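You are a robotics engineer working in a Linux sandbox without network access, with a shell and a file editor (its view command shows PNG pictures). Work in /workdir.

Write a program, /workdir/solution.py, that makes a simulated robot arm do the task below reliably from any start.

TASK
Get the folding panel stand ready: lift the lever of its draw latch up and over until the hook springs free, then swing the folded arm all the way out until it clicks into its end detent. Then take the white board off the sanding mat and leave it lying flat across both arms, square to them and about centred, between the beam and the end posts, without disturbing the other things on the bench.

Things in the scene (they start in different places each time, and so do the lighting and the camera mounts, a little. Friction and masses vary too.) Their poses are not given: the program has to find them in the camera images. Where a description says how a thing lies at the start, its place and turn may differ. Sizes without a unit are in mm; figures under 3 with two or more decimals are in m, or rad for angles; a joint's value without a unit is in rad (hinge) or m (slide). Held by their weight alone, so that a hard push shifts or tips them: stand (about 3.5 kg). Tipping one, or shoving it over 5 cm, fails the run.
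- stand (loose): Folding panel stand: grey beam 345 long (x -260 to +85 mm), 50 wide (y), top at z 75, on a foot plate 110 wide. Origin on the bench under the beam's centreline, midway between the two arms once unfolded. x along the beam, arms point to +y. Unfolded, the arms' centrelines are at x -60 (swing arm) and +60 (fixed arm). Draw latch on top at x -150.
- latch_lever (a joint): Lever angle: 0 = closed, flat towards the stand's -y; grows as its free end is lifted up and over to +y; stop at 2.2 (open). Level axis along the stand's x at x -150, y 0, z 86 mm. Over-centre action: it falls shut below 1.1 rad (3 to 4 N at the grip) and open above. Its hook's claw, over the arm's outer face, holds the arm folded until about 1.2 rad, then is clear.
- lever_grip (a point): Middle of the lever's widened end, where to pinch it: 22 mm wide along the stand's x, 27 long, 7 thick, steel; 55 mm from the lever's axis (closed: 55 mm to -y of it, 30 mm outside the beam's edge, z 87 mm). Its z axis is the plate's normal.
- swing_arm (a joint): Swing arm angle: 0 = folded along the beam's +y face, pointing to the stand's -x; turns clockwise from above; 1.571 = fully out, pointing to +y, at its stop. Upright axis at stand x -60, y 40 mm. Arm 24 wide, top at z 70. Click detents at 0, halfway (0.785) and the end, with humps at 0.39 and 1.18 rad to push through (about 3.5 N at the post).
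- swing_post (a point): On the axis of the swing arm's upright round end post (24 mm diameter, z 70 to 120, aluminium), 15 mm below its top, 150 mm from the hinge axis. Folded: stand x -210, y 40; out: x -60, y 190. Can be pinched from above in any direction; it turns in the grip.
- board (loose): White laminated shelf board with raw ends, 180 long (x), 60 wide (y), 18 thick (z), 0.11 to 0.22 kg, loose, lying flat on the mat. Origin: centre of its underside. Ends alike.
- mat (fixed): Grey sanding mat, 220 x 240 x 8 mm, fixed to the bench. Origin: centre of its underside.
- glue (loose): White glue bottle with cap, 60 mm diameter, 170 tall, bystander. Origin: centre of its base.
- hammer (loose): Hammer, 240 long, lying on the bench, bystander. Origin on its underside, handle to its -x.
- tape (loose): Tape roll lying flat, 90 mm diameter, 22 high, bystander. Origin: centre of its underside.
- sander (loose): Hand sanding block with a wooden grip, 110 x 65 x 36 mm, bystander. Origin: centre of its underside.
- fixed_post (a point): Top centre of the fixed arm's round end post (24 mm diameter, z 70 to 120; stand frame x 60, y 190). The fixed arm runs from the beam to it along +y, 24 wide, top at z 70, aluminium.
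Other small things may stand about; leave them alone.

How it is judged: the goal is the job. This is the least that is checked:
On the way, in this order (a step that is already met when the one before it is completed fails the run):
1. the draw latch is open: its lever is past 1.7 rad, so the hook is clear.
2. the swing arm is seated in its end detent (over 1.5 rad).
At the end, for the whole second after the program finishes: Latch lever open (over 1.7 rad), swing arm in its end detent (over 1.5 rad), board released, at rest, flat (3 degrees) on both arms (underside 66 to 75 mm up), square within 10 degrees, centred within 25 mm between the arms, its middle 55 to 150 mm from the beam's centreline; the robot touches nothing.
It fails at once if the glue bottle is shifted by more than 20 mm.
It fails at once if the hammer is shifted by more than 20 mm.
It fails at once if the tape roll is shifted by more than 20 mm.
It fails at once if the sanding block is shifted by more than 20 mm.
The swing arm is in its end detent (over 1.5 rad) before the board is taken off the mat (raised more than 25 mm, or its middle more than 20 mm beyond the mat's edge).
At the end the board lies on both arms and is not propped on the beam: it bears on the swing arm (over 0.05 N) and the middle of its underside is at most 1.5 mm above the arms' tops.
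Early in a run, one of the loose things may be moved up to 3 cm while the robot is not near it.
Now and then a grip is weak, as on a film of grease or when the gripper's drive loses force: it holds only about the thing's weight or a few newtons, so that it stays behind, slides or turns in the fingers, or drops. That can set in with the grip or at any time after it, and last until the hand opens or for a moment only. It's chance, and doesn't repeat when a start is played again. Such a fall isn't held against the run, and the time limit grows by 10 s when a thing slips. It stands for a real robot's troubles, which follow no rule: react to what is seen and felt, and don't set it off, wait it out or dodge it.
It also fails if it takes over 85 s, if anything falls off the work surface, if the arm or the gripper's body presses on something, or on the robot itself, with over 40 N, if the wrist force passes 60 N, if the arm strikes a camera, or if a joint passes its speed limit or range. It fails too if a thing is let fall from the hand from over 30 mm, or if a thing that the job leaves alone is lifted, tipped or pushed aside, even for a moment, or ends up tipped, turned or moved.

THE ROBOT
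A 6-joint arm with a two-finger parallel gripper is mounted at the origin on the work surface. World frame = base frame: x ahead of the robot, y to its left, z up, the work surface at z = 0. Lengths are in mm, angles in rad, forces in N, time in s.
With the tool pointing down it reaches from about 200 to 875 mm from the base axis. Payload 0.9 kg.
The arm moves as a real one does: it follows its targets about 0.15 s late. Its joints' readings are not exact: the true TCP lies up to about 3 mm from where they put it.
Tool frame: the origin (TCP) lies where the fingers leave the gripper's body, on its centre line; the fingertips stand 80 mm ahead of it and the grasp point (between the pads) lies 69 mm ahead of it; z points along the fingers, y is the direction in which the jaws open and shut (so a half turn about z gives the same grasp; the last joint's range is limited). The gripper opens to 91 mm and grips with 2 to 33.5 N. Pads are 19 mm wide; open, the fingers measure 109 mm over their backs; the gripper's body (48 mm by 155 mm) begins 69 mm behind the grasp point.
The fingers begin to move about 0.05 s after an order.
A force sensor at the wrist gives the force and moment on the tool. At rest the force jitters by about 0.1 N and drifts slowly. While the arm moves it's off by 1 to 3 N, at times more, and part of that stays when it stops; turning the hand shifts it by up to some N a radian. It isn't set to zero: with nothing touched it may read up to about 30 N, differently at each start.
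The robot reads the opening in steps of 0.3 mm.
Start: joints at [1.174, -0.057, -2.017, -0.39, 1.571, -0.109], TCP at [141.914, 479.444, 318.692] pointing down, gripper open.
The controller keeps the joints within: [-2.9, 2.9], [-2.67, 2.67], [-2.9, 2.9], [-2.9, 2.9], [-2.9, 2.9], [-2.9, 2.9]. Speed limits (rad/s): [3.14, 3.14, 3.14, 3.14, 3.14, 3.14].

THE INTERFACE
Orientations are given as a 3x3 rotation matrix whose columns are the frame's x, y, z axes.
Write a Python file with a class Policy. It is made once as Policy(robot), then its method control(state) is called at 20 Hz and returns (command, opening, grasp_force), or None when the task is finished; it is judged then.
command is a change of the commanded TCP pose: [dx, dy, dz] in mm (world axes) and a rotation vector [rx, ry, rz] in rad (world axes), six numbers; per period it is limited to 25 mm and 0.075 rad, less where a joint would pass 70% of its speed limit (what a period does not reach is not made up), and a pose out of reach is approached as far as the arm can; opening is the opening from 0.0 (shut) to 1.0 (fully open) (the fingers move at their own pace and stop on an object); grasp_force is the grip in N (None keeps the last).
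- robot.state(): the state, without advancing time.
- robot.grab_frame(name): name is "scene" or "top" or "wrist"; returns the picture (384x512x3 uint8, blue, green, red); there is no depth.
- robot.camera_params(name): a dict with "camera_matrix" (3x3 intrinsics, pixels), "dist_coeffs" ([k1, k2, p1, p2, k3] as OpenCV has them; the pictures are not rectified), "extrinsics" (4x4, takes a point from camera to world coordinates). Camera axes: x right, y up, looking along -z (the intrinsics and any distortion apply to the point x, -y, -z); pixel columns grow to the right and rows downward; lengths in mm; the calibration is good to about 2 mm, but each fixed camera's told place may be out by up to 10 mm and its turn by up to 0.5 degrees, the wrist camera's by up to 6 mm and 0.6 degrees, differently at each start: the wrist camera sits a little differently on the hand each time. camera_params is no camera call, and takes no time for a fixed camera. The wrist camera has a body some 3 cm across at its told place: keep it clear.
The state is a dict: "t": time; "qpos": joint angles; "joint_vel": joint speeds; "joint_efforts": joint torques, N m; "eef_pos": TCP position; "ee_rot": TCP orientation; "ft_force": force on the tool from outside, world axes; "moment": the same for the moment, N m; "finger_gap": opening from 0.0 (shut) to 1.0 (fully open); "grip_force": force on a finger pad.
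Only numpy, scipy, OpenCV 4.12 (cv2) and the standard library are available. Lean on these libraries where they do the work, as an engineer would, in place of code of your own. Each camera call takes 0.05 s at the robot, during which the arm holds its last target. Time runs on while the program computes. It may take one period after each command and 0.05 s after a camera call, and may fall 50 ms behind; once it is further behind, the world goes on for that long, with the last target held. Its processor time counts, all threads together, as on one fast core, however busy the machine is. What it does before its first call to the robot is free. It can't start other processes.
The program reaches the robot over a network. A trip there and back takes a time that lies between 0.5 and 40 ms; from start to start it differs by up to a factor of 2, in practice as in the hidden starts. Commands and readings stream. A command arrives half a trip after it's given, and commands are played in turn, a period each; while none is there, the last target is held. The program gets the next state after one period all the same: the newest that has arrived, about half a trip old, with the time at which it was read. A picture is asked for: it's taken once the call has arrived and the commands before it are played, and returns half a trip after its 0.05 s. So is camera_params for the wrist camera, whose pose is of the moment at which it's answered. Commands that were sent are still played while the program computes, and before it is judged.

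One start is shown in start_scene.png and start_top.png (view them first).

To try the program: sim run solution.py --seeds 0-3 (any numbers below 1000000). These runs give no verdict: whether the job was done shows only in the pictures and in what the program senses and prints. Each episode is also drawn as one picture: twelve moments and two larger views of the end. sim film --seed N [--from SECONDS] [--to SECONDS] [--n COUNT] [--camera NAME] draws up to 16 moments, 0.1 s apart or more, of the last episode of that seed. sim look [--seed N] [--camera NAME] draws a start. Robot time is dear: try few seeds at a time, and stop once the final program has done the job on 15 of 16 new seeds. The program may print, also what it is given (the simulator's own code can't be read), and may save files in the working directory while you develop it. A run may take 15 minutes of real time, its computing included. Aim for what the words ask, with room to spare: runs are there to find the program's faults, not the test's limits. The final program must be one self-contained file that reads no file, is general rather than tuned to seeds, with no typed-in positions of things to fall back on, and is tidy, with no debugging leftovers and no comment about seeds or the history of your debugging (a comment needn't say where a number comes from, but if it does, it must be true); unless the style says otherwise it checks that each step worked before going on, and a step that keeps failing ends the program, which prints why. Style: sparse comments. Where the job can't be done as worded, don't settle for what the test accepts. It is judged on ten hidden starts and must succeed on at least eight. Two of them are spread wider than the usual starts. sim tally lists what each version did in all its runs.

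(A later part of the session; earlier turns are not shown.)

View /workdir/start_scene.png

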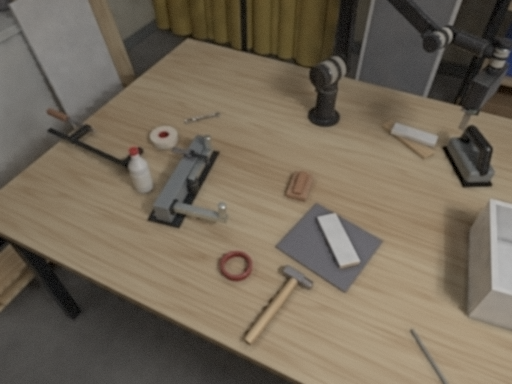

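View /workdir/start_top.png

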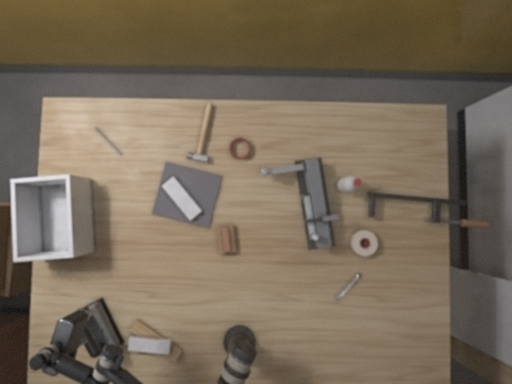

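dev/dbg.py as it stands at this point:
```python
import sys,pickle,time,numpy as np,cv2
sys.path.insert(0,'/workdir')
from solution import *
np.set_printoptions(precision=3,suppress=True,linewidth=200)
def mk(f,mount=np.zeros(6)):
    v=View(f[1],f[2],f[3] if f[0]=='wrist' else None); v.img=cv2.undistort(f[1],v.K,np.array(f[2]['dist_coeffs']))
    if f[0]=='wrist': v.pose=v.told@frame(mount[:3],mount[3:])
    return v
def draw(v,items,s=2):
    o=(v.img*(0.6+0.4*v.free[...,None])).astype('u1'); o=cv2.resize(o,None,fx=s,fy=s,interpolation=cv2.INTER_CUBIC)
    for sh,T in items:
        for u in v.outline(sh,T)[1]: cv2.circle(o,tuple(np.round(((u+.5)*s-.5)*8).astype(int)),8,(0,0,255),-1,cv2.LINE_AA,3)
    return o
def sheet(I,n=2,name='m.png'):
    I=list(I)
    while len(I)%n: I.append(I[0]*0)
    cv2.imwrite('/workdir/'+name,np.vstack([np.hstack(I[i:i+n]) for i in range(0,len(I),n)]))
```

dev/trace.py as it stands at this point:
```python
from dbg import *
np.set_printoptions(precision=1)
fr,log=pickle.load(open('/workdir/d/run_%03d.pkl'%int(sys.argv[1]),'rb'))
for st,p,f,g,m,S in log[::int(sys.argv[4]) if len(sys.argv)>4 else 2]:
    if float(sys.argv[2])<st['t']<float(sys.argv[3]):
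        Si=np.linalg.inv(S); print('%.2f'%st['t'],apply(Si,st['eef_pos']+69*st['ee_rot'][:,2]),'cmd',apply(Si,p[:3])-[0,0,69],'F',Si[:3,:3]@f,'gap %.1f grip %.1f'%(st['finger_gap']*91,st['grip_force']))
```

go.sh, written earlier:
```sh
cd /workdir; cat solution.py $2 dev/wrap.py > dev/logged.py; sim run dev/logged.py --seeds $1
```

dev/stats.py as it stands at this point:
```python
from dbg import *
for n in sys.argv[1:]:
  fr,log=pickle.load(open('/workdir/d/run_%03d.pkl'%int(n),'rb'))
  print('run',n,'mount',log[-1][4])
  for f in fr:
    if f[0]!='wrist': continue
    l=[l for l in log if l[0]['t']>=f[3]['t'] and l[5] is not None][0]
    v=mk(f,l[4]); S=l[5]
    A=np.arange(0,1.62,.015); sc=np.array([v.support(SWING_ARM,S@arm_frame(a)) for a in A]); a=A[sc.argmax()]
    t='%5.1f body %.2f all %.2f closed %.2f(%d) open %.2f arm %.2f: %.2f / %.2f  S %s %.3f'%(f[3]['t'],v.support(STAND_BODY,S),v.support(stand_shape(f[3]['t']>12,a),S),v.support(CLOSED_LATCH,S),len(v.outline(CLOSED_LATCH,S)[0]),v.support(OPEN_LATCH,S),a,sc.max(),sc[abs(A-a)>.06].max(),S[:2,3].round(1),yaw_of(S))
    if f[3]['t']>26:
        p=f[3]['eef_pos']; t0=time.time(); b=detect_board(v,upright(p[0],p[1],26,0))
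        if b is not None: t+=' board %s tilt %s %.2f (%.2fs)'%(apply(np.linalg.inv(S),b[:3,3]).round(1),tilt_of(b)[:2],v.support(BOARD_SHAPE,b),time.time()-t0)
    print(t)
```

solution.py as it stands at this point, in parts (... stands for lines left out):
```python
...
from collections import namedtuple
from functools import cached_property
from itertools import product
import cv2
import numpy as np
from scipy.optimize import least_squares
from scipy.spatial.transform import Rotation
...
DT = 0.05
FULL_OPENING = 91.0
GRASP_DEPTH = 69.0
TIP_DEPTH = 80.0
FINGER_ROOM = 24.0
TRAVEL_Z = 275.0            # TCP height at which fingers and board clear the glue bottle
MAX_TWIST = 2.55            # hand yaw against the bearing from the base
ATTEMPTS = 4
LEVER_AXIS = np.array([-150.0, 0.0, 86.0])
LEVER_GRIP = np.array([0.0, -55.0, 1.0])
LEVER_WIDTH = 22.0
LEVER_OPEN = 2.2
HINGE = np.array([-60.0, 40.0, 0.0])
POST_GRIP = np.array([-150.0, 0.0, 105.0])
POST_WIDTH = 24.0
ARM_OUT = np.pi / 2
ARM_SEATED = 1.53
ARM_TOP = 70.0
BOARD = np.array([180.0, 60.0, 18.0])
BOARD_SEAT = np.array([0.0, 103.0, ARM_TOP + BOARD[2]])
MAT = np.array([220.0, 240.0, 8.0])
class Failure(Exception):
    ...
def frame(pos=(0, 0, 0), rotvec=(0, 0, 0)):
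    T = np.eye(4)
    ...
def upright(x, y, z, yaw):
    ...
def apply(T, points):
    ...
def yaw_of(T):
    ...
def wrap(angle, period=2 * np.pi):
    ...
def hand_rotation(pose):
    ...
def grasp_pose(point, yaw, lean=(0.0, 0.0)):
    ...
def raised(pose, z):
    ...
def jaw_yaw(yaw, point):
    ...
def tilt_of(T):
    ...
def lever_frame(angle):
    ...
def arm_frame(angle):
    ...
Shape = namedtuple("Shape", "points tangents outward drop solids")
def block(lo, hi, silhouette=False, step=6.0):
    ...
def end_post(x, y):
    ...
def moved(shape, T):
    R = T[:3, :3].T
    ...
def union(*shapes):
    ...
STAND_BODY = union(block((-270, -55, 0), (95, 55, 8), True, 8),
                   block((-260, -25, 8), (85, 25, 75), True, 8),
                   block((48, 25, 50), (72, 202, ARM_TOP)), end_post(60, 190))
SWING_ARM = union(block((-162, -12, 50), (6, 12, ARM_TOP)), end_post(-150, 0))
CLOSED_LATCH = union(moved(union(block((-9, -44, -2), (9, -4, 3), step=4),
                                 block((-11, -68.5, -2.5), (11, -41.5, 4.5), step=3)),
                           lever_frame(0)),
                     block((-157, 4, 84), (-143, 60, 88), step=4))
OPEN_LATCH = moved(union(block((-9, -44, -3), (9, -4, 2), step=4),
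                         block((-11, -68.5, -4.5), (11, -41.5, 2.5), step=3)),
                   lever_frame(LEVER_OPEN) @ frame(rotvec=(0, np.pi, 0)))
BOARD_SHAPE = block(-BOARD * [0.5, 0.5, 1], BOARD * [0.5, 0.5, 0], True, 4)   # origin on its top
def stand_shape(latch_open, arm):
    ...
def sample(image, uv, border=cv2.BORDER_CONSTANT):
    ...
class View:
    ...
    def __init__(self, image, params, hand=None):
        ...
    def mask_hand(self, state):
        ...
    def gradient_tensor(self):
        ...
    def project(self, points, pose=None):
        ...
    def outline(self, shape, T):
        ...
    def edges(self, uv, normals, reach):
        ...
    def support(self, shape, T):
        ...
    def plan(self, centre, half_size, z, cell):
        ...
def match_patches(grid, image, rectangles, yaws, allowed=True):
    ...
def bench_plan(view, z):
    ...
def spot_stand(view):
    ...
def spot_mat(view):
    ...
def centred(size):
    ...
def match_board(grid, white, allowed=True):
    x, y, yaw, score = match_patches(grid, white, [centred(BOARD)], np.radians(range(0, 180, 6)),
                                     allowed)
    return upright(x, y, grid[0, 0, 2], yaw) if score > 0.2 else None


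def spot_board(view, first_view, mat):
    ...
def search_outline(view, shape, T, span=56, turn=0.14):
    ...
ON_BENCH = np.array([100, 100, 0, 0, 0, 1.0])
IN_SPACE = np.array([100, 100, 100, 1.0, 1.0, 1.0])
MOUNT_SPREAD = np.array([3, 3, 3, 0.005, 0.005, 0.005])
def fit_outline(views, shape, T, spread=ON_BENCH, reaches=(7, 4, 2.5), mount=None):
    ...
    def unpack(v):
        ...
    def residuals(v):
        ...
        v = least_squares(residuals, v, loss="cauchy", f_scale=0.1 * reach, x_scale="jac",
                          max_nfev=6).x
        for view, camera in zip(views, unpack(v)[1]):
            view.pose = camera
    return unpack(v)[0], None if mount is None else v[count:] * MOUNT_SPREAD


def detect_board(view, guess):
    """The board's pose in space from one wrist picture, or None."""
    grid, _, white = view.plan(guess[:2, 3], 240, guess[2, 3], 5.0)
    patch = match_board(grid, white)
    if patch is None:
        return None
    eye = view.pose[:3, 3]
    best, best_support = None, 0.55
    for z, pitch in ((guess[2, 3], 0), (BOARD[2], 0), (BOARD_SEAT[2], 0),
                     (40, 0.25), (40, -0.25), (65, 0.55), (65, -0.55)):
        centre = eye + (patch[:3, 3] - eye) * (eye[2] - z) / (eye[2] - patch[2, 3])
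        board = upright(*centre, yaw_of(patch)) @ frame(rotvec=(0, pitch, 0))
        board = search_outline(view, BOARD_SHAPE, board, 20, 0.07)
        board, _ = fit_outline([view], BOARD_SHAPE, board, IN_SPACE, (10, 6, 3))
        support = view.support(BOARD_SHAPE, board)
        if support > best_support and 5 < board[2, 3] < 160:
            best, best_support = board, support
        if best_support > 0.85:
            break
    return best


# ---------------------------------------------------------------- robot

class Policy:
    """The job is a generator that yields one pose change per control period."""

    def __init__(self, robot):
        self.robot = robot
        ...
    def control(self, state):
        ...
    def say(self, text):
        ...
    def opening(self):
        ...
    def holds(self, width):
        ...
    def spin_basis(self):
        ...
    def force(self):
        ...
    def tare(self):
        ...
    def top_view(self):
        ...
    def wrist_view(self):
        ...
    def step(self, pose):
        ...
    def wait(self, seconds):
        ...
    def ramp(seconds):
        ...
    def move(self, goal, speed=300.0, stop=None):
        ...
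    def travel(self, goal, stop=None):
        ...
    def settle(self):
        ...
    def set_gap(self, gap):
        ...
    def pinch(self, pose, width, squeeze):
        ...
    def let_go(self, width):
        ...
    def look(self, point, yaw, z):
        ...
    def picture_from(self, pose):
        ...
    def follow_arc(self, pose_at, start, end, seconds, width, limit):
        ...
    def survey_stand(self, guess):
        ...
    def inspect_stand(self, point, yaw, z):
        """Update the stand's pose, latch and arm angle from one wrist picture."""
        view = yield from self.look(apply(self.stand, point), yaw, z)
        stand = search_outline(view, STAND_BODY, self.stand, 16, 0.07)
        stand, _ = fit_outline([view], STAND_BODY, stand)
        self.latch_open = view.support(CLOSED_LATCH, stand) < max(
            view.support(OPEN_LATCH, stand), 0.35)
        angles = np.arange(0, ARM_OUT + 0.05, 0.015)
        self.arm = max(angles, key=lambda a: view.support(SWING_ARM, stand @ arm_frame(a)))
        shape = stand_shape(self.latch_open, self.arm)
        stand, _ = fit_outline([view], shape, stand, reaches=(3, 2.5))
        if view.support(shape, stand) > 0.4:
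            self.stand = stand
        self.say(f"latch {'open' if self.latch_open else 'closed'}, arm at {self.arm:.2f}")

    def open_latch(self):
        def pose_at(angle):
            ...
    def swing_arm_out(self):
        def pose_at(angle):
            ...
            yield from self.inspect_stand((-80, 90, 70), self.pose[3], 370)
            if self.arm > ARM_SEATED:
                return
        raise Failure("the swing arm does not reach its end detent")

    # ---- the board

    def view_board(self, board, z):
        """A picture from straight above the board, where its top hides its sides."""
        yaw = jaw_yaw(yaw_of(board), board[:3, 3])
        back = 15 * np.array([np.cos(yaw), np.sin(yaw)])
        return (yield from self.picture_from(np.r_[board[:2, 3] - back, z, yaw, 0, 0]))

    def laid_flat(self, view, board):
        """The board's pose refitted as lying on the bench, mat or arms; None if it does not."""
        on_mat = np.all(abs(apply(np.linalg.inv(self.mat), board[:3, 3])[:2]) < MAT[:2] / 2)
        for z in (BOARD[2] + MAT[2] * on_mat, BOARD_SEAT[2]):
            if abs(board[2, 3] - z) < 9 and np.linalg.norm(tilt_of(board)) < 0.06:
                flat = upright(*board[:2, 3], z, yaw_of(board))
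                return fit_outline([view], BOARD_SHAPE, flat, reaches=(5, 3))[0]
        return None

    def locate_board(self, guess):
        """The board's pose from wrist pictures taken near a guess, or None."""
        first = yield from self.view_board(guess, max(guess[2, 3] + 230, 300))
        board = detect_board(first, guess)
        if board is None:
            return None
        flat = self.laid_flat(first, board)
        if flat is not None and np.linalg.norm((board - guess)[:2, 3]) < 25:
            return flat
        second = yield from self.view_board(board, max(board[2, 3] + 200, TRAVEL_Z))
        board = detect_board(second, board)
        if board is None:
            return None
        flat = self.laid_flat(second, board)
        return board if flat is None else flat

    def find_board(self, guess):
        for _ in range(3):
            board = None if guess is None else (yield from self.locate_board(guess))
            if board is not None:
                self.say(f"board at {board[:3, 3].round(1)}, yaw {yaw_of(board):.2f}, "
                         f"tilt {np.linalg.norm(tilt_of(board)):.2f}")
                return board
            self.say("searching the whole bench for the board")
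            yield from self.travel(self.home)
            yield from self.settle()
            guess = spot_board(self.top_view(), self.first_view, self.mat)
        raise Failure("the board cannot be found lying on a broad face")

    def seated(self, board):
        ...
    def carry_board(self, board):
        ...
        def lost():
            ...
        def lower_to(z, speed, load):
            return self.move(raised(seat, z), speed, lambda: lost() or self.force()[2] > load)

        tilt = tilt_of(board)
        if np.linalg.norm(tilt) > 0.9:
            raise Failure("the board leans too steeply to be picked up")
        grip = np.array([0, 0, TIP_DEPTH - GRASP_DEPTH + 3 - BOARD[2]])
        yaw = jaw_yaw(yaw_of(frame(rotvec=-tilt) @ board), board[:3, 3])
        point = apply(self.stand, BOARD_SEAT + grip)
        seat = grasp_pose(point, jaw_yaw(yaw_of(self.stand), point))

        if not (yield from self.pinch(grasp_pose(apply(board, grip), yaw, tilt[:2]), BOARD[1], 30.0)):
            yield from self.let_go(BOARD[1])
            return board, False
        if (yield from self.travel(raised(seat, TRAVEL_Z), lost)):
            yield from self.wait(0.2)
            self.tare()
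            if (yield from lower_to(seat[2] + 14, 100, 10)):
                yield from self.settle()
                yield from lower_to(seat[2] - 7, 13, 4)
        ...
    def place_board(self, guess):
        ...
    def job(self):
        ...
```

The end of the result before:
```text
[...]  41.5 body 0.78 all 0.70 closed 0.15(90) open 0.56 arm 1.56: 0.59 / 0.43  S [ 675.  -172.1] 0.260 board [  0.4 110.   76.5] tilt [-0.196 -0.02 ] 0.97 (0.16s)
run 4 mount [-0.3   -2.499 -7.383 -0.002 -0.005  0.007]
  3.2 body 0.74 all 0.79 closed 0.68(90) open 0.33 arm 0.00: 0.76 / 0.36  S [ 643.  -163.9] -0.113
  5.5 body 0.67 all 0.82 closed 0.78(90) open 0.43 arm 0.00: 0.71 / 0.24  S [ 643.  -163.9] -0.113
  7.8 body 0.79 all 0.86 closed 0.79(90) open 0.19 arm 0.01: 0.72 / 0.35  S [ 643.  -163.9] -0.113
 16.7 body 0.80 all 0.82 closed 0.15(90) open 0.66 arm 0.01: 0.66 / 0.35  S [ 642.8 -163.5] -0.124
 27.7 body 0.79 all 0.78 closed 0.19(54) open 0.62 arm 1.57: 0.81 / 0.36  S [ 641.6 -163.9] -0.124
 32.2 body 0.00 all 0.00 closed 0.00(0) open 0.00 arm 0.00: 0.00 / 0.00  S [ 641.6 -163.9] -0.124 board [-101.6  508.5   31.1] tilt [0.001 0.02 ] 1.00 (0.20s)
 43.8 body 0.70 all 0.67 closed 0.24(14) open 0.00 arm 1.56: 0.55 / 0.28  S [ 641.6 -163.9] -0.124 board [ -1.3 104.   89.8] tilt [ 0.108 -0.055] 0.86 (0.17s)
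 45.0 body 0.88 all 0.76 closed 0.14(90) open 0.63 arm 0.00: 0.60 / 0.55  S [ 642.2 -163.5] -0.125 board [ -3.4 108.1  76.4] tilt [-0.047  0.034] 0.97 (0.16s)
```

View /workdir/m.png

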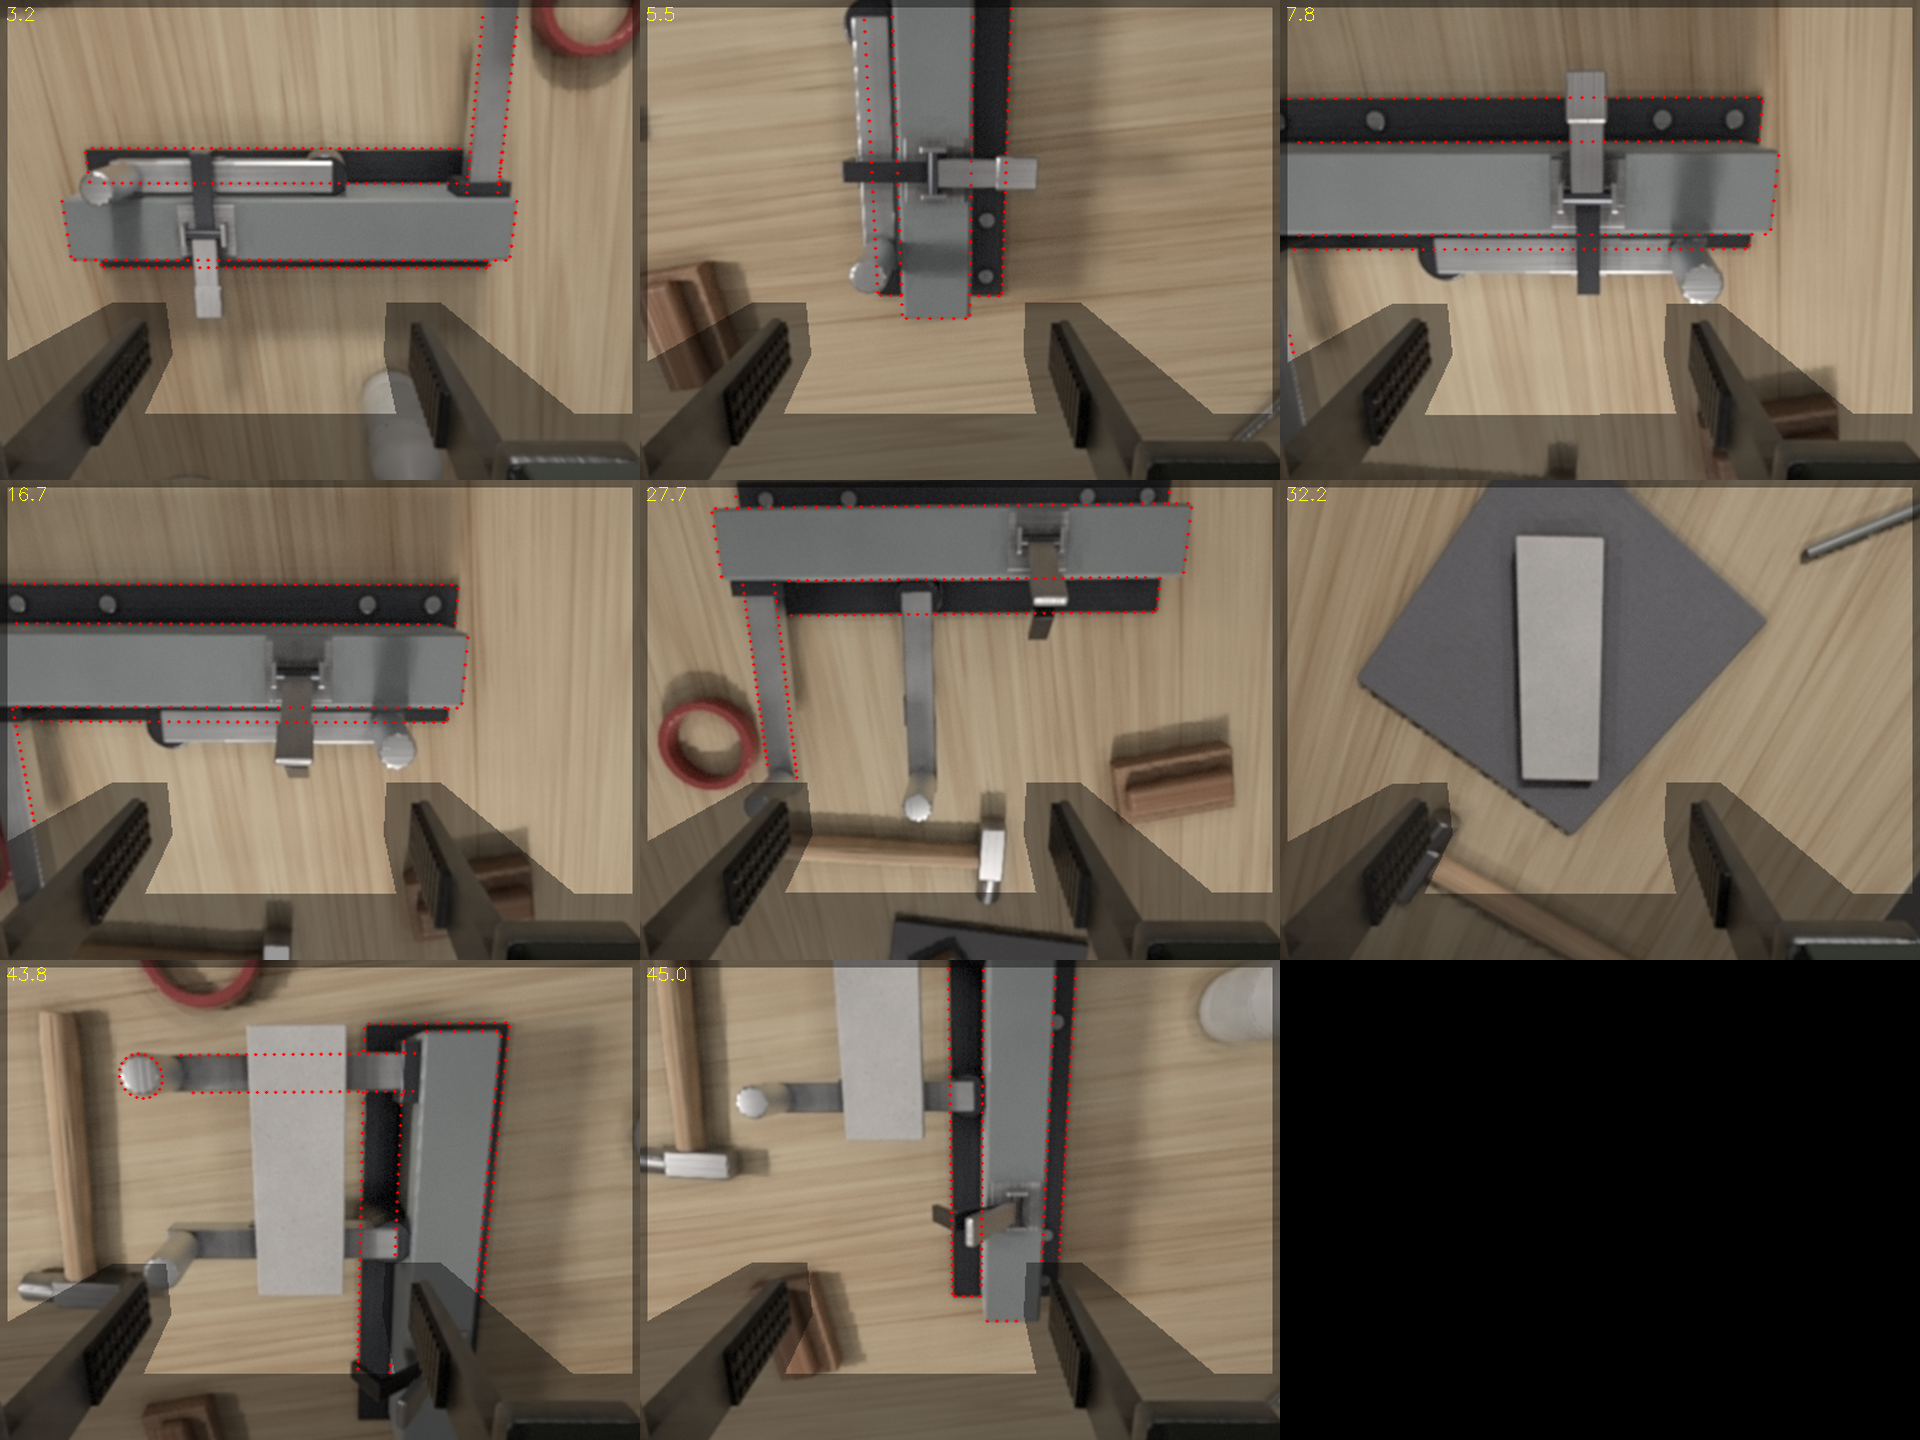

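```bash
cd /workdir/dev; export OMP_NUM_THREADS=1; cat > t2.py <<'E'
from dbg import *
for gam in (1,2.2):
 print('gamma',gam)
 for n in (1,2,3,4):
  fr,log=pickle.load(open('/workdir/d/run_%03d.pkl'%int(n),'rb'))
  def mk2(f,m):
    v=mk(f,m)
    if gam!=1:
        c=cv2.GaussianBlur((v.img.astype('f4')/255)**gam,(0,0),.7); l=c.mean(2); v.feature=cv2.merge([l,1.5*cv2.GaussianBlur(c[...,2]-c[...,0],(0,0),.8)])/np.median(l)/1.6
    return v
  S=[l[5] for l in log if l[5] is not None][0]; sh=stand_shape(False,0)
  V=[mk2(f,np.zeros(6)) for f in fr[1:4]]
  T,m=fit_outline(V,sh,S,reaches=(12,7,4,2.5),mount=np.zeros(6)); print(n,T[:2,3],yaw_of(T).round(3),m)
  for v,s in zip(V+[mk2(f,m) for f in fr[4:6]],[sh]*3+[stand_shape(True,0),stand_shape(True,1.571)]):
    U,_=fit_outline([v],s,T); D=np.linalg.inv(T)@U; print('   ',apply(D,[-150,0,0])-[-150,0,0],yaw_of(D).round(4),v.support(s,U).round(2))
  for f in fr[6:]:
    p=f[3]['eef_pos']; v=mk2(f,m);b=detect_board(v,upright(p[0],p[1],26 if p[1]>150 else 88,0))
    if b is not None: print('    board',b[2,3].round(1),tilt_of(b))
E
python3 t2.py
```

```text
gamma 1
1 [ 612.585 -207.182] 0.082 [-3.072 -0.788 -4.915  0.003  0.007  0.017]
    [-0.254  0.014  0.   ] -0.0014 0.77
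    [ 0.205 -0.029  0.   ] 0.0014 0.81
    [-0.057  0.023  0.   ] 0.0001 0.83
    [-0.863  0.838  0.   ] -0.0044 0.78
    [-1.249  1.927  0.   ] -0.0078 0.75
    board 30.8 [ 0.001 -0.005  0.   ]
    board 89.3 [ 0.008  0.    -0.   ]
2 [ 678.59  -169.459] 0.107 [-0.535  1.849 -3.375  0.002  0.002  0.014]
    [-0.167  0.005  0.   ] -0.0013 0.8
    [0.206 0.013 0.   ] 0.0006 0.79
    [-0.062  0.001  0.   ] 0.0005 0.83
    [-0.847  1.722  0.   ] -0.0094 0.8
    [-1.798  1.453  0.   ] -0.0095 0.78
    board 30.5 [-0.002  0.001  0.   ]
    board 90.5 [ 0.021  0.01  -0.   ]
    board 79.0 [-0.017  0.023  0.   ]
3 [ 676.112 -172.498] 0.275 [ 3.862 -0.109 -4.673  0.003  0.001  0.014]
    [-0.095  0.03   0.   ] -0.0019 0.72
    [0.072 0.082 0.   ] 0.0014 0.78
    [-0.081 -0.055  0.   ] 0.0013 0.77
    [-1.192  1.892  0.   ] -0.0116 0.71
    [-1.292  3.254  0.   ] -0.0149 0.77
    board 29.2 [ 0.002  0.017 -0.   ]
    board 89.8 [-0.014  0.019  0.   ]
    board 91.7 [-0.402 -0.095  0.   ]
4 [ 642.992 -163.882] -0.113 [-0.262 -2.506 -7.402 -0.002 -0.005  0.007]
    [-0.038  0.03   0.   ] -0.0008 0.79
    [ 0.034 -0.004  0.   ] 0.0015 0.82
    [-0.009  0.038  0.   ] -0.0 0.85
    [-0.25   1.847  0.   ] -0.0105 0.81
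    [-1.36   1.398  0.   ] -0.0107 0.79
    board 31.1 [ 0.001  0.02  -0.   ]
    board 90.1 [ 0.018 -0.007  0.   ]
    board 76.5 [-0.049  0.034  0.   ]
gamma 2.2
1 [ 612.323 -207.186] 0.081 [-2.002  0.347 -4.666  0.006  0.004  0.016]
    [-0.184 -0.083  0.   ] -0.0004 0.76
    [0.26  0.042 0.   ] 0.0017 0.73
    [-0.08   0.075  0.   ] -0.0003 0.72
    [-1.04   0.593  0.   ] -0.0038 0.67
    [-0.723  1.863  0.   ] -0.0075 0.7
    board 27.9 [ 0.002  0.011 -0.   ]
    board 88.4 [ 0.007  0.003 -0.   ]
2 [ 678.358 -168.991] 0.11 [ 0.145  3.46  -3.17   0.006  0.001  0.011]
    [-0.092 -0.009  0.   ] -0.0006 0.78
    [0.167 0.024 0.   ] 0.002 0.7
    [-0.034  0.005  0.   ] -0.0 0.72
    [-0.781  1.349  0.   ] -0.0086 0.68
    [-1.025  1.007  0.   ] -0.0086 0.72
    board 28.4 [-0.017 -0.013  0.   ]
    board 89.5 [ 0.013  0.009 -0.   ]
    board 79.2 [ 0.013  0.009 -0.   ]
3 [ 675.941 -172.617] 0.274 [ 4.235  0.378 -4.085  0.004 -0.     0.015]
    [-0.068 -0.003  0.   ] -0.001 0.7
    [0.042 0.033 0.   ] 0.0007 0.73
    [-0.036 -0.043  0.   ] 0.0009 0.69
    [-1.132  1.82   0.   ] -0.0125 0.6
    [-1.418  3.726  0.   ] -0.016 0.69
    board 26.6 [ 0.004  0.025 -0.   ]
    board 88.3 [-0.025  0.019  0.   ]
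    board 101.6 [-0.501 -0.121  0.   ]
4 [ 642.78  -163.653] -0.113 [ 0.866 -0.822 -7.04   0.003 -0.008  0.005]
    [0.033 0.001 0.   ] -0.0 0.8
    [-0.049  0.014  0.   ] 0.0009 0.73
    [ 0.004 -0.021  0.   ] 0.0 0.78
    [-0.161  1.631  0.   ] -0.0102 0.74
    [-0.739  1.437  0.   ] -0.0115 0.76
    board 28.5 [-0.001  0.002  0.   ]
    board 88.8 [ 0.017 -0.004  0.   ]
    board 75.5 [-0.031  0.019  0.   ]
```

```bash
cd /workdir/dev; export OMP_NUM_THREADS=1; cat > t3.py <<'E'
from dbg import *
for n in (2,3,4):
  fr,log=pickle.load(open('/workdir/d/run_%03d.pkl'%int(n),'rb'))
  S=[l[5] for l in log if l[5] is not None][0]; m=log[-1][4]; O=[]
  for f,s in zip(fr[3:5],[stand_shape(False,0),stand_shape(True,0)]):
    v=mk(f,m);U,_=fit_outline([v],s,S)
    X,Y=np.meshgrid(np.arange(-330,30,.5),np.arange(-115,-62,.5)); im=sample(v.light,v.project(apply(U,np.dstack([X,Y,0*X])))); im=np.log(im+10); O.append(im-cv2.GaussianBlur(im,(0,0),6))
  print(n,[np.round(np.array(cv2.phaseCorrelate(O[0][:,a:a+200].copy(),O[1][:,a:a+200].copy(),cv2.createHanningWindow((200,106),5))[0])/2,2) for a in (20,260,500)])
  W=np.eye(2,3,dtype='f4');print(cv2.findTransformECC(O[0],O[1],W,cv2.MOTION_EUCLIDEAN,(3,100,1e-6)))
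E
python3 t3.py; python3 trace.py 3 10.5 15.5 4;  python3 trace.py 3 20.5 26 4; python3 trace.py 3 35.5 40 2
```

```text
2 [array([ 1.91, -2.63]), array([-1.1 , 27.15]), array([28.71, 10.97])]
(0.06552299621394593, array([[ 1.   , -0.026,  5.428],
       [ 0.026,  1.   , -8.762]], dtype=float32))
3 [array([ 6.02, 23.59]), array([11.88,  7.98]), array([-7.98, 10.87])]
10.53 [-150.   -54.7   86.7] cmd [-150.  -55.   87.] F [ 0.2 -0.1 -0.1] gap 46.1 grip 0.0
10.73 [-150.   -54.6   86.5] cmd [-150.  -55.   87.] F [ 0.2 -0.1 -0. ] gap 39.0 grip 0.0
10.93 [-150.   -54.6   86.4] cmd [-150.  -55.   87.] F [ 0.5 -0.4 -0.1] gap 21.9 grip 13.0
11.13 [-150.   -54.6   86.5] cmd [-150.   -55.    87.3] F [ 0.5 -0.3 -0. ] gap 21.9 grip 13.0
11.33 [-149.9  -54.6   86.5] cmd [-150.   -54.9   89.1] F [ 0.5 -0.3 -0.1] gap 21.9 grip 13.0
11.53 [-150.3  -54.4   86.7] cmd [-149.9  -54.6   93.4] F [ 4.1 -4.9 -4.4] gap 21.9 grip 13.0
11.73 [-151.4  -53.1   88.7] cmd [-149.8  -53.3  100.2] F [ 3.9 -4.1 -6.5] gap 21.9 grip 13.0
11.93 [-151.7  -51.7   94.8] cmd [-149.7  -50.4  108.5] F [ 4.2 -4.2 -6.1] gap 21.9 grip 13.0
12.13 [-151.8  -49.1  103. ] cmd [-149.6  -45.9  116.7] F [ 3.9 -3.5 -7.1] gap 21.9 grip 13.0
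12.33 [-151.6  -45.1  112.2] cmd [-149.5  -40.   124. ] F [ 1.5 -2.4 -7.5] gap 21.9 grip 13.0
12.53 [-151.5  -39.6  120.9] cmd [-149.5  -33.   130. ] F [-1.4 -1.1 -6.8] gap 21.9 grip 13.0
12.73 [-151.3  -33.2  128.2] cmd [-149.7  -24.9  134.7] F [-3.7 -1.4 -5.9] gap 21.9 grip 13.0
12.93 [-151.2  -26.   134. ] cmd [-149.9  -16.1  137.9] F [-4.5 -1.4 -4.4] gap 21.6 grip 13.0
13.13 [-151.1  -18.1  138.5] cmd [-150.3   -6.9  139.7] F [-5.5 -1.  -2.3] gap 21.6 grip 13.0
13.33 [-151.    -9.6  141.7] cmd [-150.7    2.4  140. ] F [-5.7 -1.3 -0.8] gap 21.6 grip 13.0
13.53 [-150.9   -0.6  143.4] cmd [-151.2   11.6  138.9] F [-7.4 -0.4  1.7] gap 21.6 grip 13.0
13.73 [-150.8    8.3  143.5] cmd [-151.9   19.3  136.9] F [-8.   1.   4.2] gap 21.6 grip 13.0
13.93 [-150.8   16.6  142.3] cmd [-152.7   24.8  135. ] F [-8.3  2.5  5.6] gap 21.9 grip 13.0
14.13 [-150.8   23.3  140.4] cmd [-153.5   27.7  134.2] F [-7.1  3.1  5.2] gap 21.9 grip 13.0
14.33 [-150.9   27.7  138.8] cmd [-154.1   28.7  134.2] F [-5.   2.8  2.9] gap 21.9 grip 13.0
14.53 [-150.9   30.1  137.6] cmd [-154.2   28.8  134.3] F [-5.1  3.7  3.3] gap 21.9 grip 13.0
14.73 [-150.9   30.9  137.3] cmd [-154.2   28.8  134.3] F [-4.   3.6  3.3] gap 21.9 grip 13.0
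14.93 [-150.3   31.   137.5] cmd [-154.2   28.8  134.3] F [-0.1  0.1 -0.1] gap 35.6 grip 0.0
15.13 [-152.1   30.1  135.7] cmd [-154.2   28.8  134.3] F [-0.3 -0.4 -0.1] gap 45.8 grip 0.0
15.33 [-153.7   29.4  134.3] cmd [-154.2   28.8  148.8] F [ 0.  -0.2 -0.5] gap 46.1 grip 0.0
20.67 [-210.    42.5  104.5] cmd [-210.    42.2  105. ] F [-0.1  0.3 -0.1] gap 41.0 grip 0.0
20.87 [-210.9   41.4  104.6] cmd [-210.    42.2  105. ] F [-1.1 -1.3  1.4] gap 23.6 grip 10.0
21.07 [-210.8   41.5  104.5] cmd [-210.    42.6  105. ] F [-3.5 -0.6  2.8] gap 23.6 grip 10.0
21.27 [-210.8   41.7  104.5] cmd [-210.2   44.8  105.2] F [-5.1 -0.5  4.7] gap 23.6 grip 10.0
21.47 [-210.8   44.2  104.5] cmd [-210.2   50.5  105.5] F [-3.8 -1.2  3.7] gap 23.6 grip 10.0
21.67 [-210.4   50.4  104.6] cmd [-209.3   60.   105.6] F [-1.8 -2.4  1.7] gap 23.6 grip 10.0
21.87 [-209.5   59.8  104.6] cmd [-207.    72.9  105.6] F [-2.  -4.1  1.1] gap 23.6 grip 10.0
22.07 [-207.2   72.4  104.6] cmd [-202.8   87.8  105.6] F [-0.2 -4.2  0.5] gap 23.6 grip 10.0
22.27 [-203.1   87.4  104.6] cmd [-196.9  102.8  105.6] F [-0.1 -2.3  1.4] gap 23.6 grip 10.0
22.47 [-196.5  103.4  104.5] cmd [-189.4  117.   105.6] F [-0.3 -0.8  2.3] gap 23.6 grip 10.0
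22.67 [-187.6  120.2  104.6] cmd [-180.5  130.3  105.6] F [ 1.4 -1.5  1.3] gap 23.6 grip 10.0
22.87 [-178.6  134.6  104.8] cmd [-170.   142.5  105.5] F [ 5.6 -2.6 -3.3] gap 23.6 grip 10.0
23.07 [-169.5  144.8  104.7] cmd [-158.2  153.4  105.3] F [ 2.5 -1.5 -1.4] gap 23.6 grip 10.0
23.27 [-158.5  155.   104.7] cmd [-145.5  163.2  105.3] F [ 0.4 -1.8 -0. ] gap 23.6 grip 10.0
23.47 [-146.4  164.1  104.7] cmd [-131.8  171.6  105.3] F [-0.3 -3.4  0.7] gap 23.6 grip 10.0
23.67 [-132.8  172.3  104.7] cmd [-117.3  178.5  105.3] F [-1.  -3.1  0.9] gap 23.6 grip 10.0
23.87 [-118.1  179.1  104.7] cmd [-102.1  183.7  105.3] F [ 2.3 -3.1 -2.1] gap 23.6 grip 10.0
24.07 [-102.8  184.3  104.7] cmd [-87.5 187.  105.3] F [ 3.6 -3.  -3. ] gap 23.6 grip 10.0
24.27 [-88.2 187.7 104.7] cmd [-75.2 188.6 105.2] F [ 5.  -4.4 -1.6] gap 23.6 grip 10.0
24.47 [-76.1 189.2 104.7] cmd [-66.6 189.  105.1] F [ 3.5 -4.1 -1.2] gap 23.6 grip 10.0
24.67 [-67.5 189.8 104.7] cmd [-62.  189.1 105.1] F [ 1.6 -2.4 -0.2] gap 23.6 grip 10.0
24.87 [-62.8 189.9 104.6] cmd [-60.3 189.1 105.1] F [-4.  -1.1  4.7] gap 23.6 grip 10.0
25.07 [-61.2 189.7 104.5] cmd [-60.2 189.  105.2] F [-4.5 -0.9  5.1] gap 23.6 grip 10.0
25.27 [-60.7 189.7 104.5] cmd [-60.2 189.  105.2] F [-4.5 -0.6  5.3] gap 23.6 grip 10.0
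25.47 [-59.9 192.1 103.8] cmd [-60.2 189.  105.2] F [-0.1 -0.2  0.3] gap 30.7 grip 0.0
25.67 [-59.7 192.9 103.4] cmd [-60.2 189.  105.2] F [ 0.3  0.  -0.2] gap 47.5 grip 0.0
25.87 [-59.8 191.8 103.6] cmd [-60.2 189.  111.6] F [ 0.4  0.6 -0.1] gap 48.1 grip 0.0
35.58 [  0.6 104.6 204.4] cmd [  0.  103.  187.1] F [-0.2  0.6  0.6] gap 59.7 grip 30.0
35.68 [  1.4 104.2 199.1] cmd [  0. 103. 173.] F [ 0.5 -0.5  1.8] gap 59.7 grip 30.0
35.78 [  1.  104.6 187.2] cmd [  0. 103. 159.] F [ 0.2 -0.   1.2] gap 59.7 grip 30.0
35.88 [  0.6 104.9 173.2] cmd [  0. 103. 145.] F [-0.3  0.4  0.3] gap 59.7 grip 30.0
35.98 [  0.6 105.1 159.3] cmd [  0. 103. 131.] F [-0.6  0.4  1.3] gap 59.7 grip 30.0
36.08 [  0.6 105.  145.3] cmd [  0.  103.  116.9] F [-0.6  0.4 -0.1] gap 59.7 grip 30.0
36.18 [  0.5 105.  131.3] cmd [  0. 103. 105.] F [-0.8  0.4  0.3] gap 59.7 grip 30.0
36.28 [  0.4 105.1 117.5] cmd [  0. 103.  99.] F [ 0.2  1.2 -0.7] gap 59.7 grip 30.0
36.38 [  0.1 105.  106.3] cmd [  0. 103.  98.] F [ 0.5 -1.   0.2] gap 59.7 grip 30.0
36.48 [ -0.2 104.6 100.1] cmd [  0. 103.  98.] F [-0.2  0.  -0.3] gap 59.7 grip 30.0
36.58 [ -0.1 104.   98.4] cmd [  0. 103.  98.] F [-0.3  0.2 -0.1] gap 59.7 grip 30.0
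36.68 [ -0.1 103.6  98.1] cmd [  0. 103.  98.] F [-0.   0.1  0.3] gap 59.7 grip 30.0
36.78 [ -0.2 103.3  98. ] cmd [  0. 103.  98.] F [ 0.1  0.2 -0.1] gap 59.7 grip 30.0
36.88 [ -0.3 103.2  97.8] cmd [  0. 103.  98.] F [-0.2  0.   0.1] gap 59.7 grip 30.0
36.98 [ -0.4 103.2  97.7] cmd [ -0.4 103.2  97.7] F [-0.1 -0.1  0.1] gap 59.7 grip 30.0
37.08 [ -0.4 103.2  97.6] cmd [ -0.4 103.2  97.3] F [-0.1 -0.2  0.1] gap 59.7 grip 30.0
37.18 [ -0.4 103.2  97.5] cmd [ -0.4 103.2  96.3] F [ 0.  0. -0.] gap 59.7 grip 30.0
37.28 [ -0.4 103.2  97. ] cmd [ -0.3 103.1  94.8] F [-0. -0.  0.] gap 59.7 grip 30.0
37.38 [ -0.4 103.2  96. ] cmd [ -0.3 103.1  92.9] F [0.4 0.5 0.1] gap 59.7 grip 30.0
37.48 [ -0.4 103.2  94.4] cmd [ -0.3 103.1  91.1] F [0.6 0.1 0. ] gap 59.7 grip 30.0
37.58 [ -0.4 103.1  92.7] cmd [ -0.2 103.1  89.2] F [0.2 0.4 0.2] gap 59.7 grip 30.0
37.68 [ -0.4 103.2  90.9] cmd [ -0.2 103.1  87.4] F [0.2 0.2 0.1] gap 59.7 grip 30.0
37.78 [ -0.3 103.1  89. ] cmd [ -0.2 103.1  85.5] F [ 0.1  0.2 -0.1] gap 59.7 grip 30.0
37.88 [ -0.3 103.1  87.2] cmd [ -0.1 103.1  83.7] F [ 0.2 -0.1  0.2] gap 59.7 grip 30.0
37.98 [ -0.2 103.2  85.4] cmd [ -0.1 103.   81.8] F [-0.2  0.5 -0.2] gap 59.7 grip 30.0
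38.08 [ -0.1 103.2  83.6] cmd [ -0.1 103.   80. ] F [-1.1  0.5  0.5] gap 59.7 grip 30.0
38.18 [  0.8 102.9  83.3] cmd [ -0.1 103.   80. ] F [-0.7  0.6  5.4] gap 59.7 grip 30.0
38.28 [  0.4 102.9  81.5] cmd [ -0.1 103.   80. ] F [ 0.8 -0.4  1.8] gap 66.8 grip 0.0
38.38 [  0.4 103.2  80.5] cmd [ -0.1 103.   80. ] F [ 0.3 -0.4  2.2] gap 79.9 grip 0.0
38.48 [  0.2 103.3  80.1] cmd [ -0.1 103.   80. ] F [ 0.3 -0.3  2.1] gap 83.6 grip 0.0
38.58 [  0.2 103.3  80. ] cmd [ -0.1 103.   80. ] F [ 0.2 -0.2  1.9] gap 83.9 grip 0.0
38.68 [  0.1 103.4  79.9] cmd [ -0.1 103.   86.4] F [ 0.2 -0.1  2.1] gap 83.9 grip 0.0
38.78 [ -0.2 103.5  79.8] cmd [ -0.1 103.  102.5] F [ 0.3 -0.4  2. ] gap 83.9 grip 0.0
38.88 [ -1.9 104.1  85.1] cmd [ -0.1 103.  118.6] F [-0.5  0.3 -0.3] gap 83.9 grip 0.0
38.98 [ -1.1 103.5  99.6] cmd [ -0.1 103.  125. ] F [-0.8  0.7  1.7] gap 83.9 grip 0.0
39.08 [ -0.3 103.  114.4] cmd [ -0.1 103.  133.6] F [-0.3  0.7  2.4] gap 83.9 grip 0.0
39.18 [ -0.5 103.1 122.6] cmd [ -0.1 103.  159.1] F [0.4 0.5 2.1] gap 83.9 grip 0.0
39.28 [ -1.3 103.5 134.8] cmd [ -0.1 103.  184.7] F [-1.3  0.6  1.2] gap 83.9 grip 0.0
39.38 [ -0.7 103.1 156.8] cmd [ -0.1 103.  204.9] F [-0.8  1.6  1.4] gap 83.9 grip 0.0
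39.48 [  0.  102.8 181.4] cmd [ -0.5 103.  207.2] F [-0.1  1.6  2.1] gap 83.9 grip 0.0
39.58 [  0.6 102.7 198.8] cmd [ -6.  103.  223.1] F [ 0.4 -0.3  2.3] gap 85.6 grip 0.0
39.68 [ -2.  104.  207.5] cmd [-12.1 103.  240.7] F [0.3 0.3 1.4] gap 90.5 grip 0.0
39.78 [ -6.  105.4 221.4] cmd [-15. 103. 249.] F [-0.1  0.5  2.2] gap 91.0 grip 0.0
39.88 [-10.4 105.2 237.4] cmd [-15. 103. 249.] F [-1.1 -0.7  2.2] gap 91.0 grip 0.0
39.98 [-13.1 104.4 245.8] cmd [-15. 103. 249.] F [-0.4 -0.5  1.9] gap 91.0 grip 0.0
Traceback (most recent call last):
  File "/workdir/dev/t3.py", line 9, in <module>
    W=np.eye(2,3,dtype='f4');print(cv2.findTransformECC(O[0],O[1],W,cv2.MOTION_EUCLIDEAN,(3,100,1e-6)))
                                   ~~~~~~~~~~~~~~~~~~~~^^^^^^^^^^^^^^^^^^^^^^^^^^^^^^^^^^^^^^^^^^^^^^^
cv2.error: OpenCV(4.12.0) /io/opencv/modules/video/src/ecc.cpp:589: error: (-7:Iterations do not converge) The algorithm stopped before its convergence. The correlation is going to be minimized. Images may be uncorrelated or non-overlapped in function 'findTransformECC'
```

```bash
cd /workdir; cat > dev/ed.py <<'E'
s=open('/workdir/solution.py').read()
def rep(a,b):
    global s
    assert s.count(a)==1,a
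    s=s.replace(a,b); open('/workdir/solution.py','w').write(s)
def between(a,b,new):
    global s
    i=s.index(a); j=s.index(b,i) if b else len(s)
    s=s[:i]+new+s[j:]; open('/workdir/solution.py','w').write(s)
E
cd dev; python3 - <<'E'
from ed import *
between("def detect_board","# ---------------------------------------------------------------- robot",'''def board_support(view, board):
    """Outline support with the short ends counting as much as the long sides."""
    ends = abs(BOARD_SHAPE.outward[:, 0]) > 0.5
    return np.mean([view.support(Shape(*(a[part] for a in BOARD_SHAPE[:4]), []), board)
                    for part in (ends, ~ends)])


def detect_board(view, guess):
    """The board's pose in space from one wrist picture (or None), and whether its outline fits."""
    grid, _, white = view.plan(guess[:2, 3], 240, guess[2, 3], 5.0)
    patch = match_board(grid, white)
    if patch is None:
        return None, False
    eye = view.pose[:3, 3]
    best, best_support = patch, 0.65
    for z, pitch in ((guess[2, 3], 0), (BOARD[2], 0), (BOARD_SEAT[2], 0),
                     (40, 0.25), (40, -0.25), (65, 0.55), (65, -0.55)):
        centre = eye + (patch[:3, 3] - eye) * (eye[2] - z) / (eye[2] - patch[2, 3])
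        board = upright(*centre, yaw_of(patch)) @ frame(rotvec=(0, pitch, 0))
        board = search_outline(view, BOARD_SHAPE, board, 20, 0.07)
        board, _ = fit_outline([view], BOARD_SHAPE, board, IN_SPACE, (10, 6, 3, 3))
        support = board_support(view, board)
        if support > best_support and 5 < board[2, 3] < 160:
            best, best_support = board, support
        if best_support > 0.9:
            break
    return best, best is not patch


def read_arm_angle(view, stand, latch_open):
    """Best angle near each detent; the whole outline decides, as the folded arm mimics the foot."""
    candidates = [max(np.arange(low, high, 0.015),
                      key=lambda a: view.support(SWING_ARM, stand @ arm_frame(a)))
                  for low, high in ((0, 0.39), (0.39, 1.18), (1.18, ARM_OUT + 0.05))]
    return max(candidates, key=lambda a: view.support(stand_shape(latch_open, a), stand))


''')
rep("if score > 0.2 else None","if score > 0.35 else None")
between("        angles = np.arange(0, ARM_OUT","        shape = stand_shape(self.latch_open","        self.arm = read_arm_angle(view, stand, self.latch_open)\n")
between("    def view_board(","    def find_board",'''    def laid_flat(self, view, board):
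        """The pose refitted as lying on the bench, mat or arms if that fits, else unchanged."""
        on_mat = np.all(abs(apply(np.linalg.inv(self.mat), board[:3, 3])[:2]) < MAT[:2] / 2)
        for z in (BOARD[2] + MAT[2] * on_mat, BOARD_SEAT[2]):
            if abs(board[2, 3] - z) < 12 and np.linalg.norm(tilt_of(board)) < 0.15:
                flat = upright(*board[:2, 3], z, yaw_of(board))
                flat, _ = fit_outline([view], BOARD_SHAPE, flat, reaches=(5, 3))
                if view.support(BOARD_SHAPE, flat) > 0.65:
                    return flat
        return board

    def locate_board(self, guess):
        """The board's pose seen from straight above it, where its top hides its sides, or None."""
        for _ in range(3):
            yaw = jaw_yaw(yaw_of(guess), guess[:3, 3])
            back = 15 * np.array([np.cos(yaw), np.sin(yaw)])
            height = max(guess[2, 3] + 230, 300)
            view = yield from self.picture_from(np.r_[guess[:2, 3] - back, height, yaw, 0, 0])
            board, fits = detect_board(view, guess)
            if board is None:
                return None
            if (fits and np.linalg.norm((board - guess)[:2, 3]) < 25
                    and abs(wrap(yaw_of(board) - yaw, np.pi)) < 0.35):
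                return self.laid_flat(view, board)
            guess = board
        return None

''')
rep("seat[2] - 7, 13","seat[2] - 10, 13")
E
cat > stats.py <<'E'
from dbg import *
import solution
_mp=solution.match_patches
def mp(*a):
    global last; r=_mp(*a); last=r[3]; return r
solution.match_patches=mp
for n in sys.argv[1:]:
  fr,log=pickle.load(open('/workdir/d/run_%03d.pkl'%int(n),'rb'))
  v=mk(fr[0]); spot_stand(v); a=last; M=spot_mat(v); b=last; spot_board(v,v,M)
  print('run',n,'mount',log[-1][4],'top stand %.2f mat %.2f board %.2f'%(a,b,last))
  for k,f in enumerate(fr):
    if f[0]!='wrist': continue
    l=[l for l in log if l[0]['t']>=f[3]['t'] and l[5] is not None][0]
    v=mk(f,l[4]); S=l[5]; op=k>3
    a=read_arm_angle(v,S,op)
    t='%5.1f closed %.2f open %.2f arm %.2f: all %.2f; at 0 %.2f out %.2f'%(f[3]['t'],v.support(CLOSED_LATCH,S),v.support(OPEN_LATCH,S),a,*[v.support(stand_shape(op,x),S) for x in (a,0,1.571)])
    if k>3:
        p=f[3]['eef_pos']; t0=time.time(); b,ok=detect_board(v,upright(p[0],p[1],26,0)); t+=' patch %.2f'%last
        if ok: t+=' board %s tilt %s %.2f (%.2fs)'%(apply(np.linalg.inv(S),b[:3,3]).round(1),tilt_of(b)[:2],board_support(v,b),time.time()-t0)
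    print(t)
E
export OMP_NUM_THREADS=1; python3 stats.py 1 2 3 4
cat > drop.py <<'E'

_B0=Policy
class Policy(_B0):
    dropped=0
    def control(s,st):
        r=_B0.control(s,st)
        if r and not s.dropped and s.gap==0 and s.squeeze>25 and s.pose[2]>270:
            y=apply(np.linalg.inv(s.stand),st['eef_pos'])[1]
            if y<330: s.dropped=st['t']; print('DROP',st['t'],y)
        if r and s.dropped and st['t']<s.dropped+0.12: return r[0],0.78,r[2]
        return r
E
sh go.sh 4 dev/drop.py
```

```text
run 1 mount [-3.016 -0.975 -4.949  0.003  0.007  0.016] top stand 0.77 mat 0.79 board 0.72
  3.2 closed 0.72 open 0.29 arm 0.00: all 0.77; at 0 0.77 out 0.64
  5.6 closed 0.75 open 0.47 arm 0.00: all 0.81; at 0 0.81 out 0.67
  7.8 closed 0.79 open 0.22 arm 0.01: all 0.83; at 0 0.83 out 0.72
 17.7 closed 0.22 open 0.57 arm 0.00: all 0.77; at 0 0.77 out 0.55 patch 0.36
 27.1 closed 0.20 open 0.58 arm 1.57: all 0.75; at 0 0.71 out 0.75 patch 0.29
 29.2 closed 0.00 open 0.00 arm 0.00: all 0.00; at 0 0.00 out 0.00 patch 0.85 board [-59.5 460.9  30.9] tilt [ 0.002 -0.005] 0.99 (0.18s)
 37.9 closed 0.00 open 0.00 arm 1.55: all 0.59; at 0 0.54 out 0.56 patch 0.64 board [-3.3  7.  81.6] tilt [-0.449 -0.228] 0.85 (0.59s)
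run 2 mount [-0.562  1.872 -3.375  0.002  0.003  0.014] top stand 0.80 mat 0.84 board 0.47
  3.3 closed 0.79 open 0.29 arm 0.01: all 0.80; at 0 0.80 out 0.69
  5.6 closed 0.75 open 0.48 arm 0.00: all 0.79; at 0 0.79 out 0.66
  7.8 closed 0.75 open 0.30 arm 0.01: all 0.82; at 0 0.82 out 0.71
 16.6 closed 0.18 open 0.66 arm 0.01: all 0.80; at 0 0.79 out 0.66 patch 0.33
 27.6 closed 0.23 open 0.60 arm 1.57: all 0.78; at 0 0.68 out 0.78 patch 0.28
 30.9 closed 0.00 open 0.00 arm 0.00: all 0.00; at 0 0.00 out 0.00 patch 0.72 board [-89.2 453.4  30.6] tilt [-0.002  0.001] 1.00 (0.15s)
 41.5 closed 0.22 open 0.00 arm 1.55: all 0.69; at 0 0.67 out 0.67 patch 0.56 board [  0.9 103.4  90.5] tilt [0.021 0.01 ] 0.99 (0.31s)
 42.7 closed 0.19 open 0.59 arm 1.57: all 0.75; at 0 0.72 out 0.75 patch 0.58 board [ -0.2 106.3  78.5] tilt [-0.024  0.023] 0.99 (0.48s)
run 3 mount [ 3.876 -0.118 -4.672  0.003  0.001  0.014] top stand 0.76 mat 0.81 board 0.83
  3.2 closed 0.67 open 0.27 arm 0.00: all 0.72; at 0 0.72 out 0.62
  5.5 closed 0.76 open 0.34 arm 0.01: all 0.79; at 0 0.78 out 0.68
  7.8 closed 0.72 open 0.23 arm 0.01: all 0.77; at 0 0.77 out 0.66
 16.7 closed 0.13 open 0.63 arm 0.01: all 0.71; at 0 0.70 out 0.58 patch 0.34
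 27.7 closed 0.17 open 0.58 arm 1.57: all 0.77; at 0 0.63 out 0.77 patch 0.43 board [ 81.3 127.7  80. ] tilt [-0.112 -0.179] 0.67 (0.50s)
 29.8 closed 0.00 open 0.00 arm 0.00: all 0.00; at 0 0.00 out 0.00 patch 0.85 board [ 19.4 458.   29.2] tilt [0.002 0.017] 1.00 (0.15s)
 40.3 closed 0.23 open 0.00 arm 1.55: all 0.62; at 0 0.57 out 0.61 patch 0.50 board [  2.8 104.4  89.8] tilt [-0.015  0.019] 0.98 (0.24s)
 41.5 closed 0.15 open 0.56 arm 1.55: all 0.69; at 0 0.65 out 0.68 patch 0.54 board [  0.5 109.8  76.5] tilt [-0.181 -0.017] 0.98 (0.14s)
run 4 mount [-0.3   -2.499 -7.383 -0.002 -0.005  0.007] top stand 0.76 mat 0.81 board 0.73
  3.2 closed 0.68 open 0.33 arm 0.00: all 0.79; at 0 0.79 out 0.67
  5.5 closed 0.78 open 0.43 arm 0.00: all 0.82; at 0 0.82 out 0.68
  7.8 closed 0.79 open 0.19 arm 0.01: all 0.86; at 0 0.85 out 0.74
 16.7 closed 0.15 open 0.66 arm 0.01: all 0.82; at 0 0.81 out 0.69 patch 0.23
 27.7 closed 0.19 open 0.62 arm 1.57: all 0.79; at 0 0.65 out 0.79 patch 0.23
 32.2 closed 0.00 open 0.00 arm 0.00: all 0.00; at 0 0.00 out 0.00 patch 0.86 board [-101.6  508.5   31.1] tilt [0.001 0.02 ] 1.00 (0.14s)
 43.8 closed 0.24 open 0.00 arm 1.57: all 0.67; at 0 0.63 out 0.67 patch 0.55 board [ -1.8 104.4  90.1] tilt [ 0.015 -0.007] 0.99 (0.15s)
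 45.0 closed 0.14 open 0.63 arm 0.00: all 0.76; at 0 0.76 out 0.75 patch 0.61 board [ -3.4 108.2  76.3] tilt [-0.051  0.037] 0.96 (0.15s)
seed 4: stopped at 53.97 s: the force at the wrist passed 60 N (53.97 s, 0.58 s of it while the program computed)
  peaks (forces smoothed over 0.04 s; joint_speed as a share of its limit): {'wrist_N': 61.03, 'joint_speed': 0.46}
  printed:
    /workdir/d/run_005.pkl
      8.0 s  stand at [ 626.7 -253.8], yaw -0.117
     14.8 s  lever led to 2.08
     16.8 s  latch open, arm at 0.01
     25.4 s  arm led to 1.57
     27.8 s  latch open, arm at 1.57
     31.7 s  board at [550.6 224.   26. ], yaw 1.42, tilt 0.00
    DROP 36.725 328.687005801131
     37.2 s  the board slipped from the fingers
     40.7 s  board at [613.1 -11.   18. ], yaw 0.66, tilt 0.00
     52.0 s  board at [ 582.6 -140.    18. ], yaw 3.01, tilt 0.00
seed 4 drawn, picture: /workdir/pics/film_6_4.png
1 run
```

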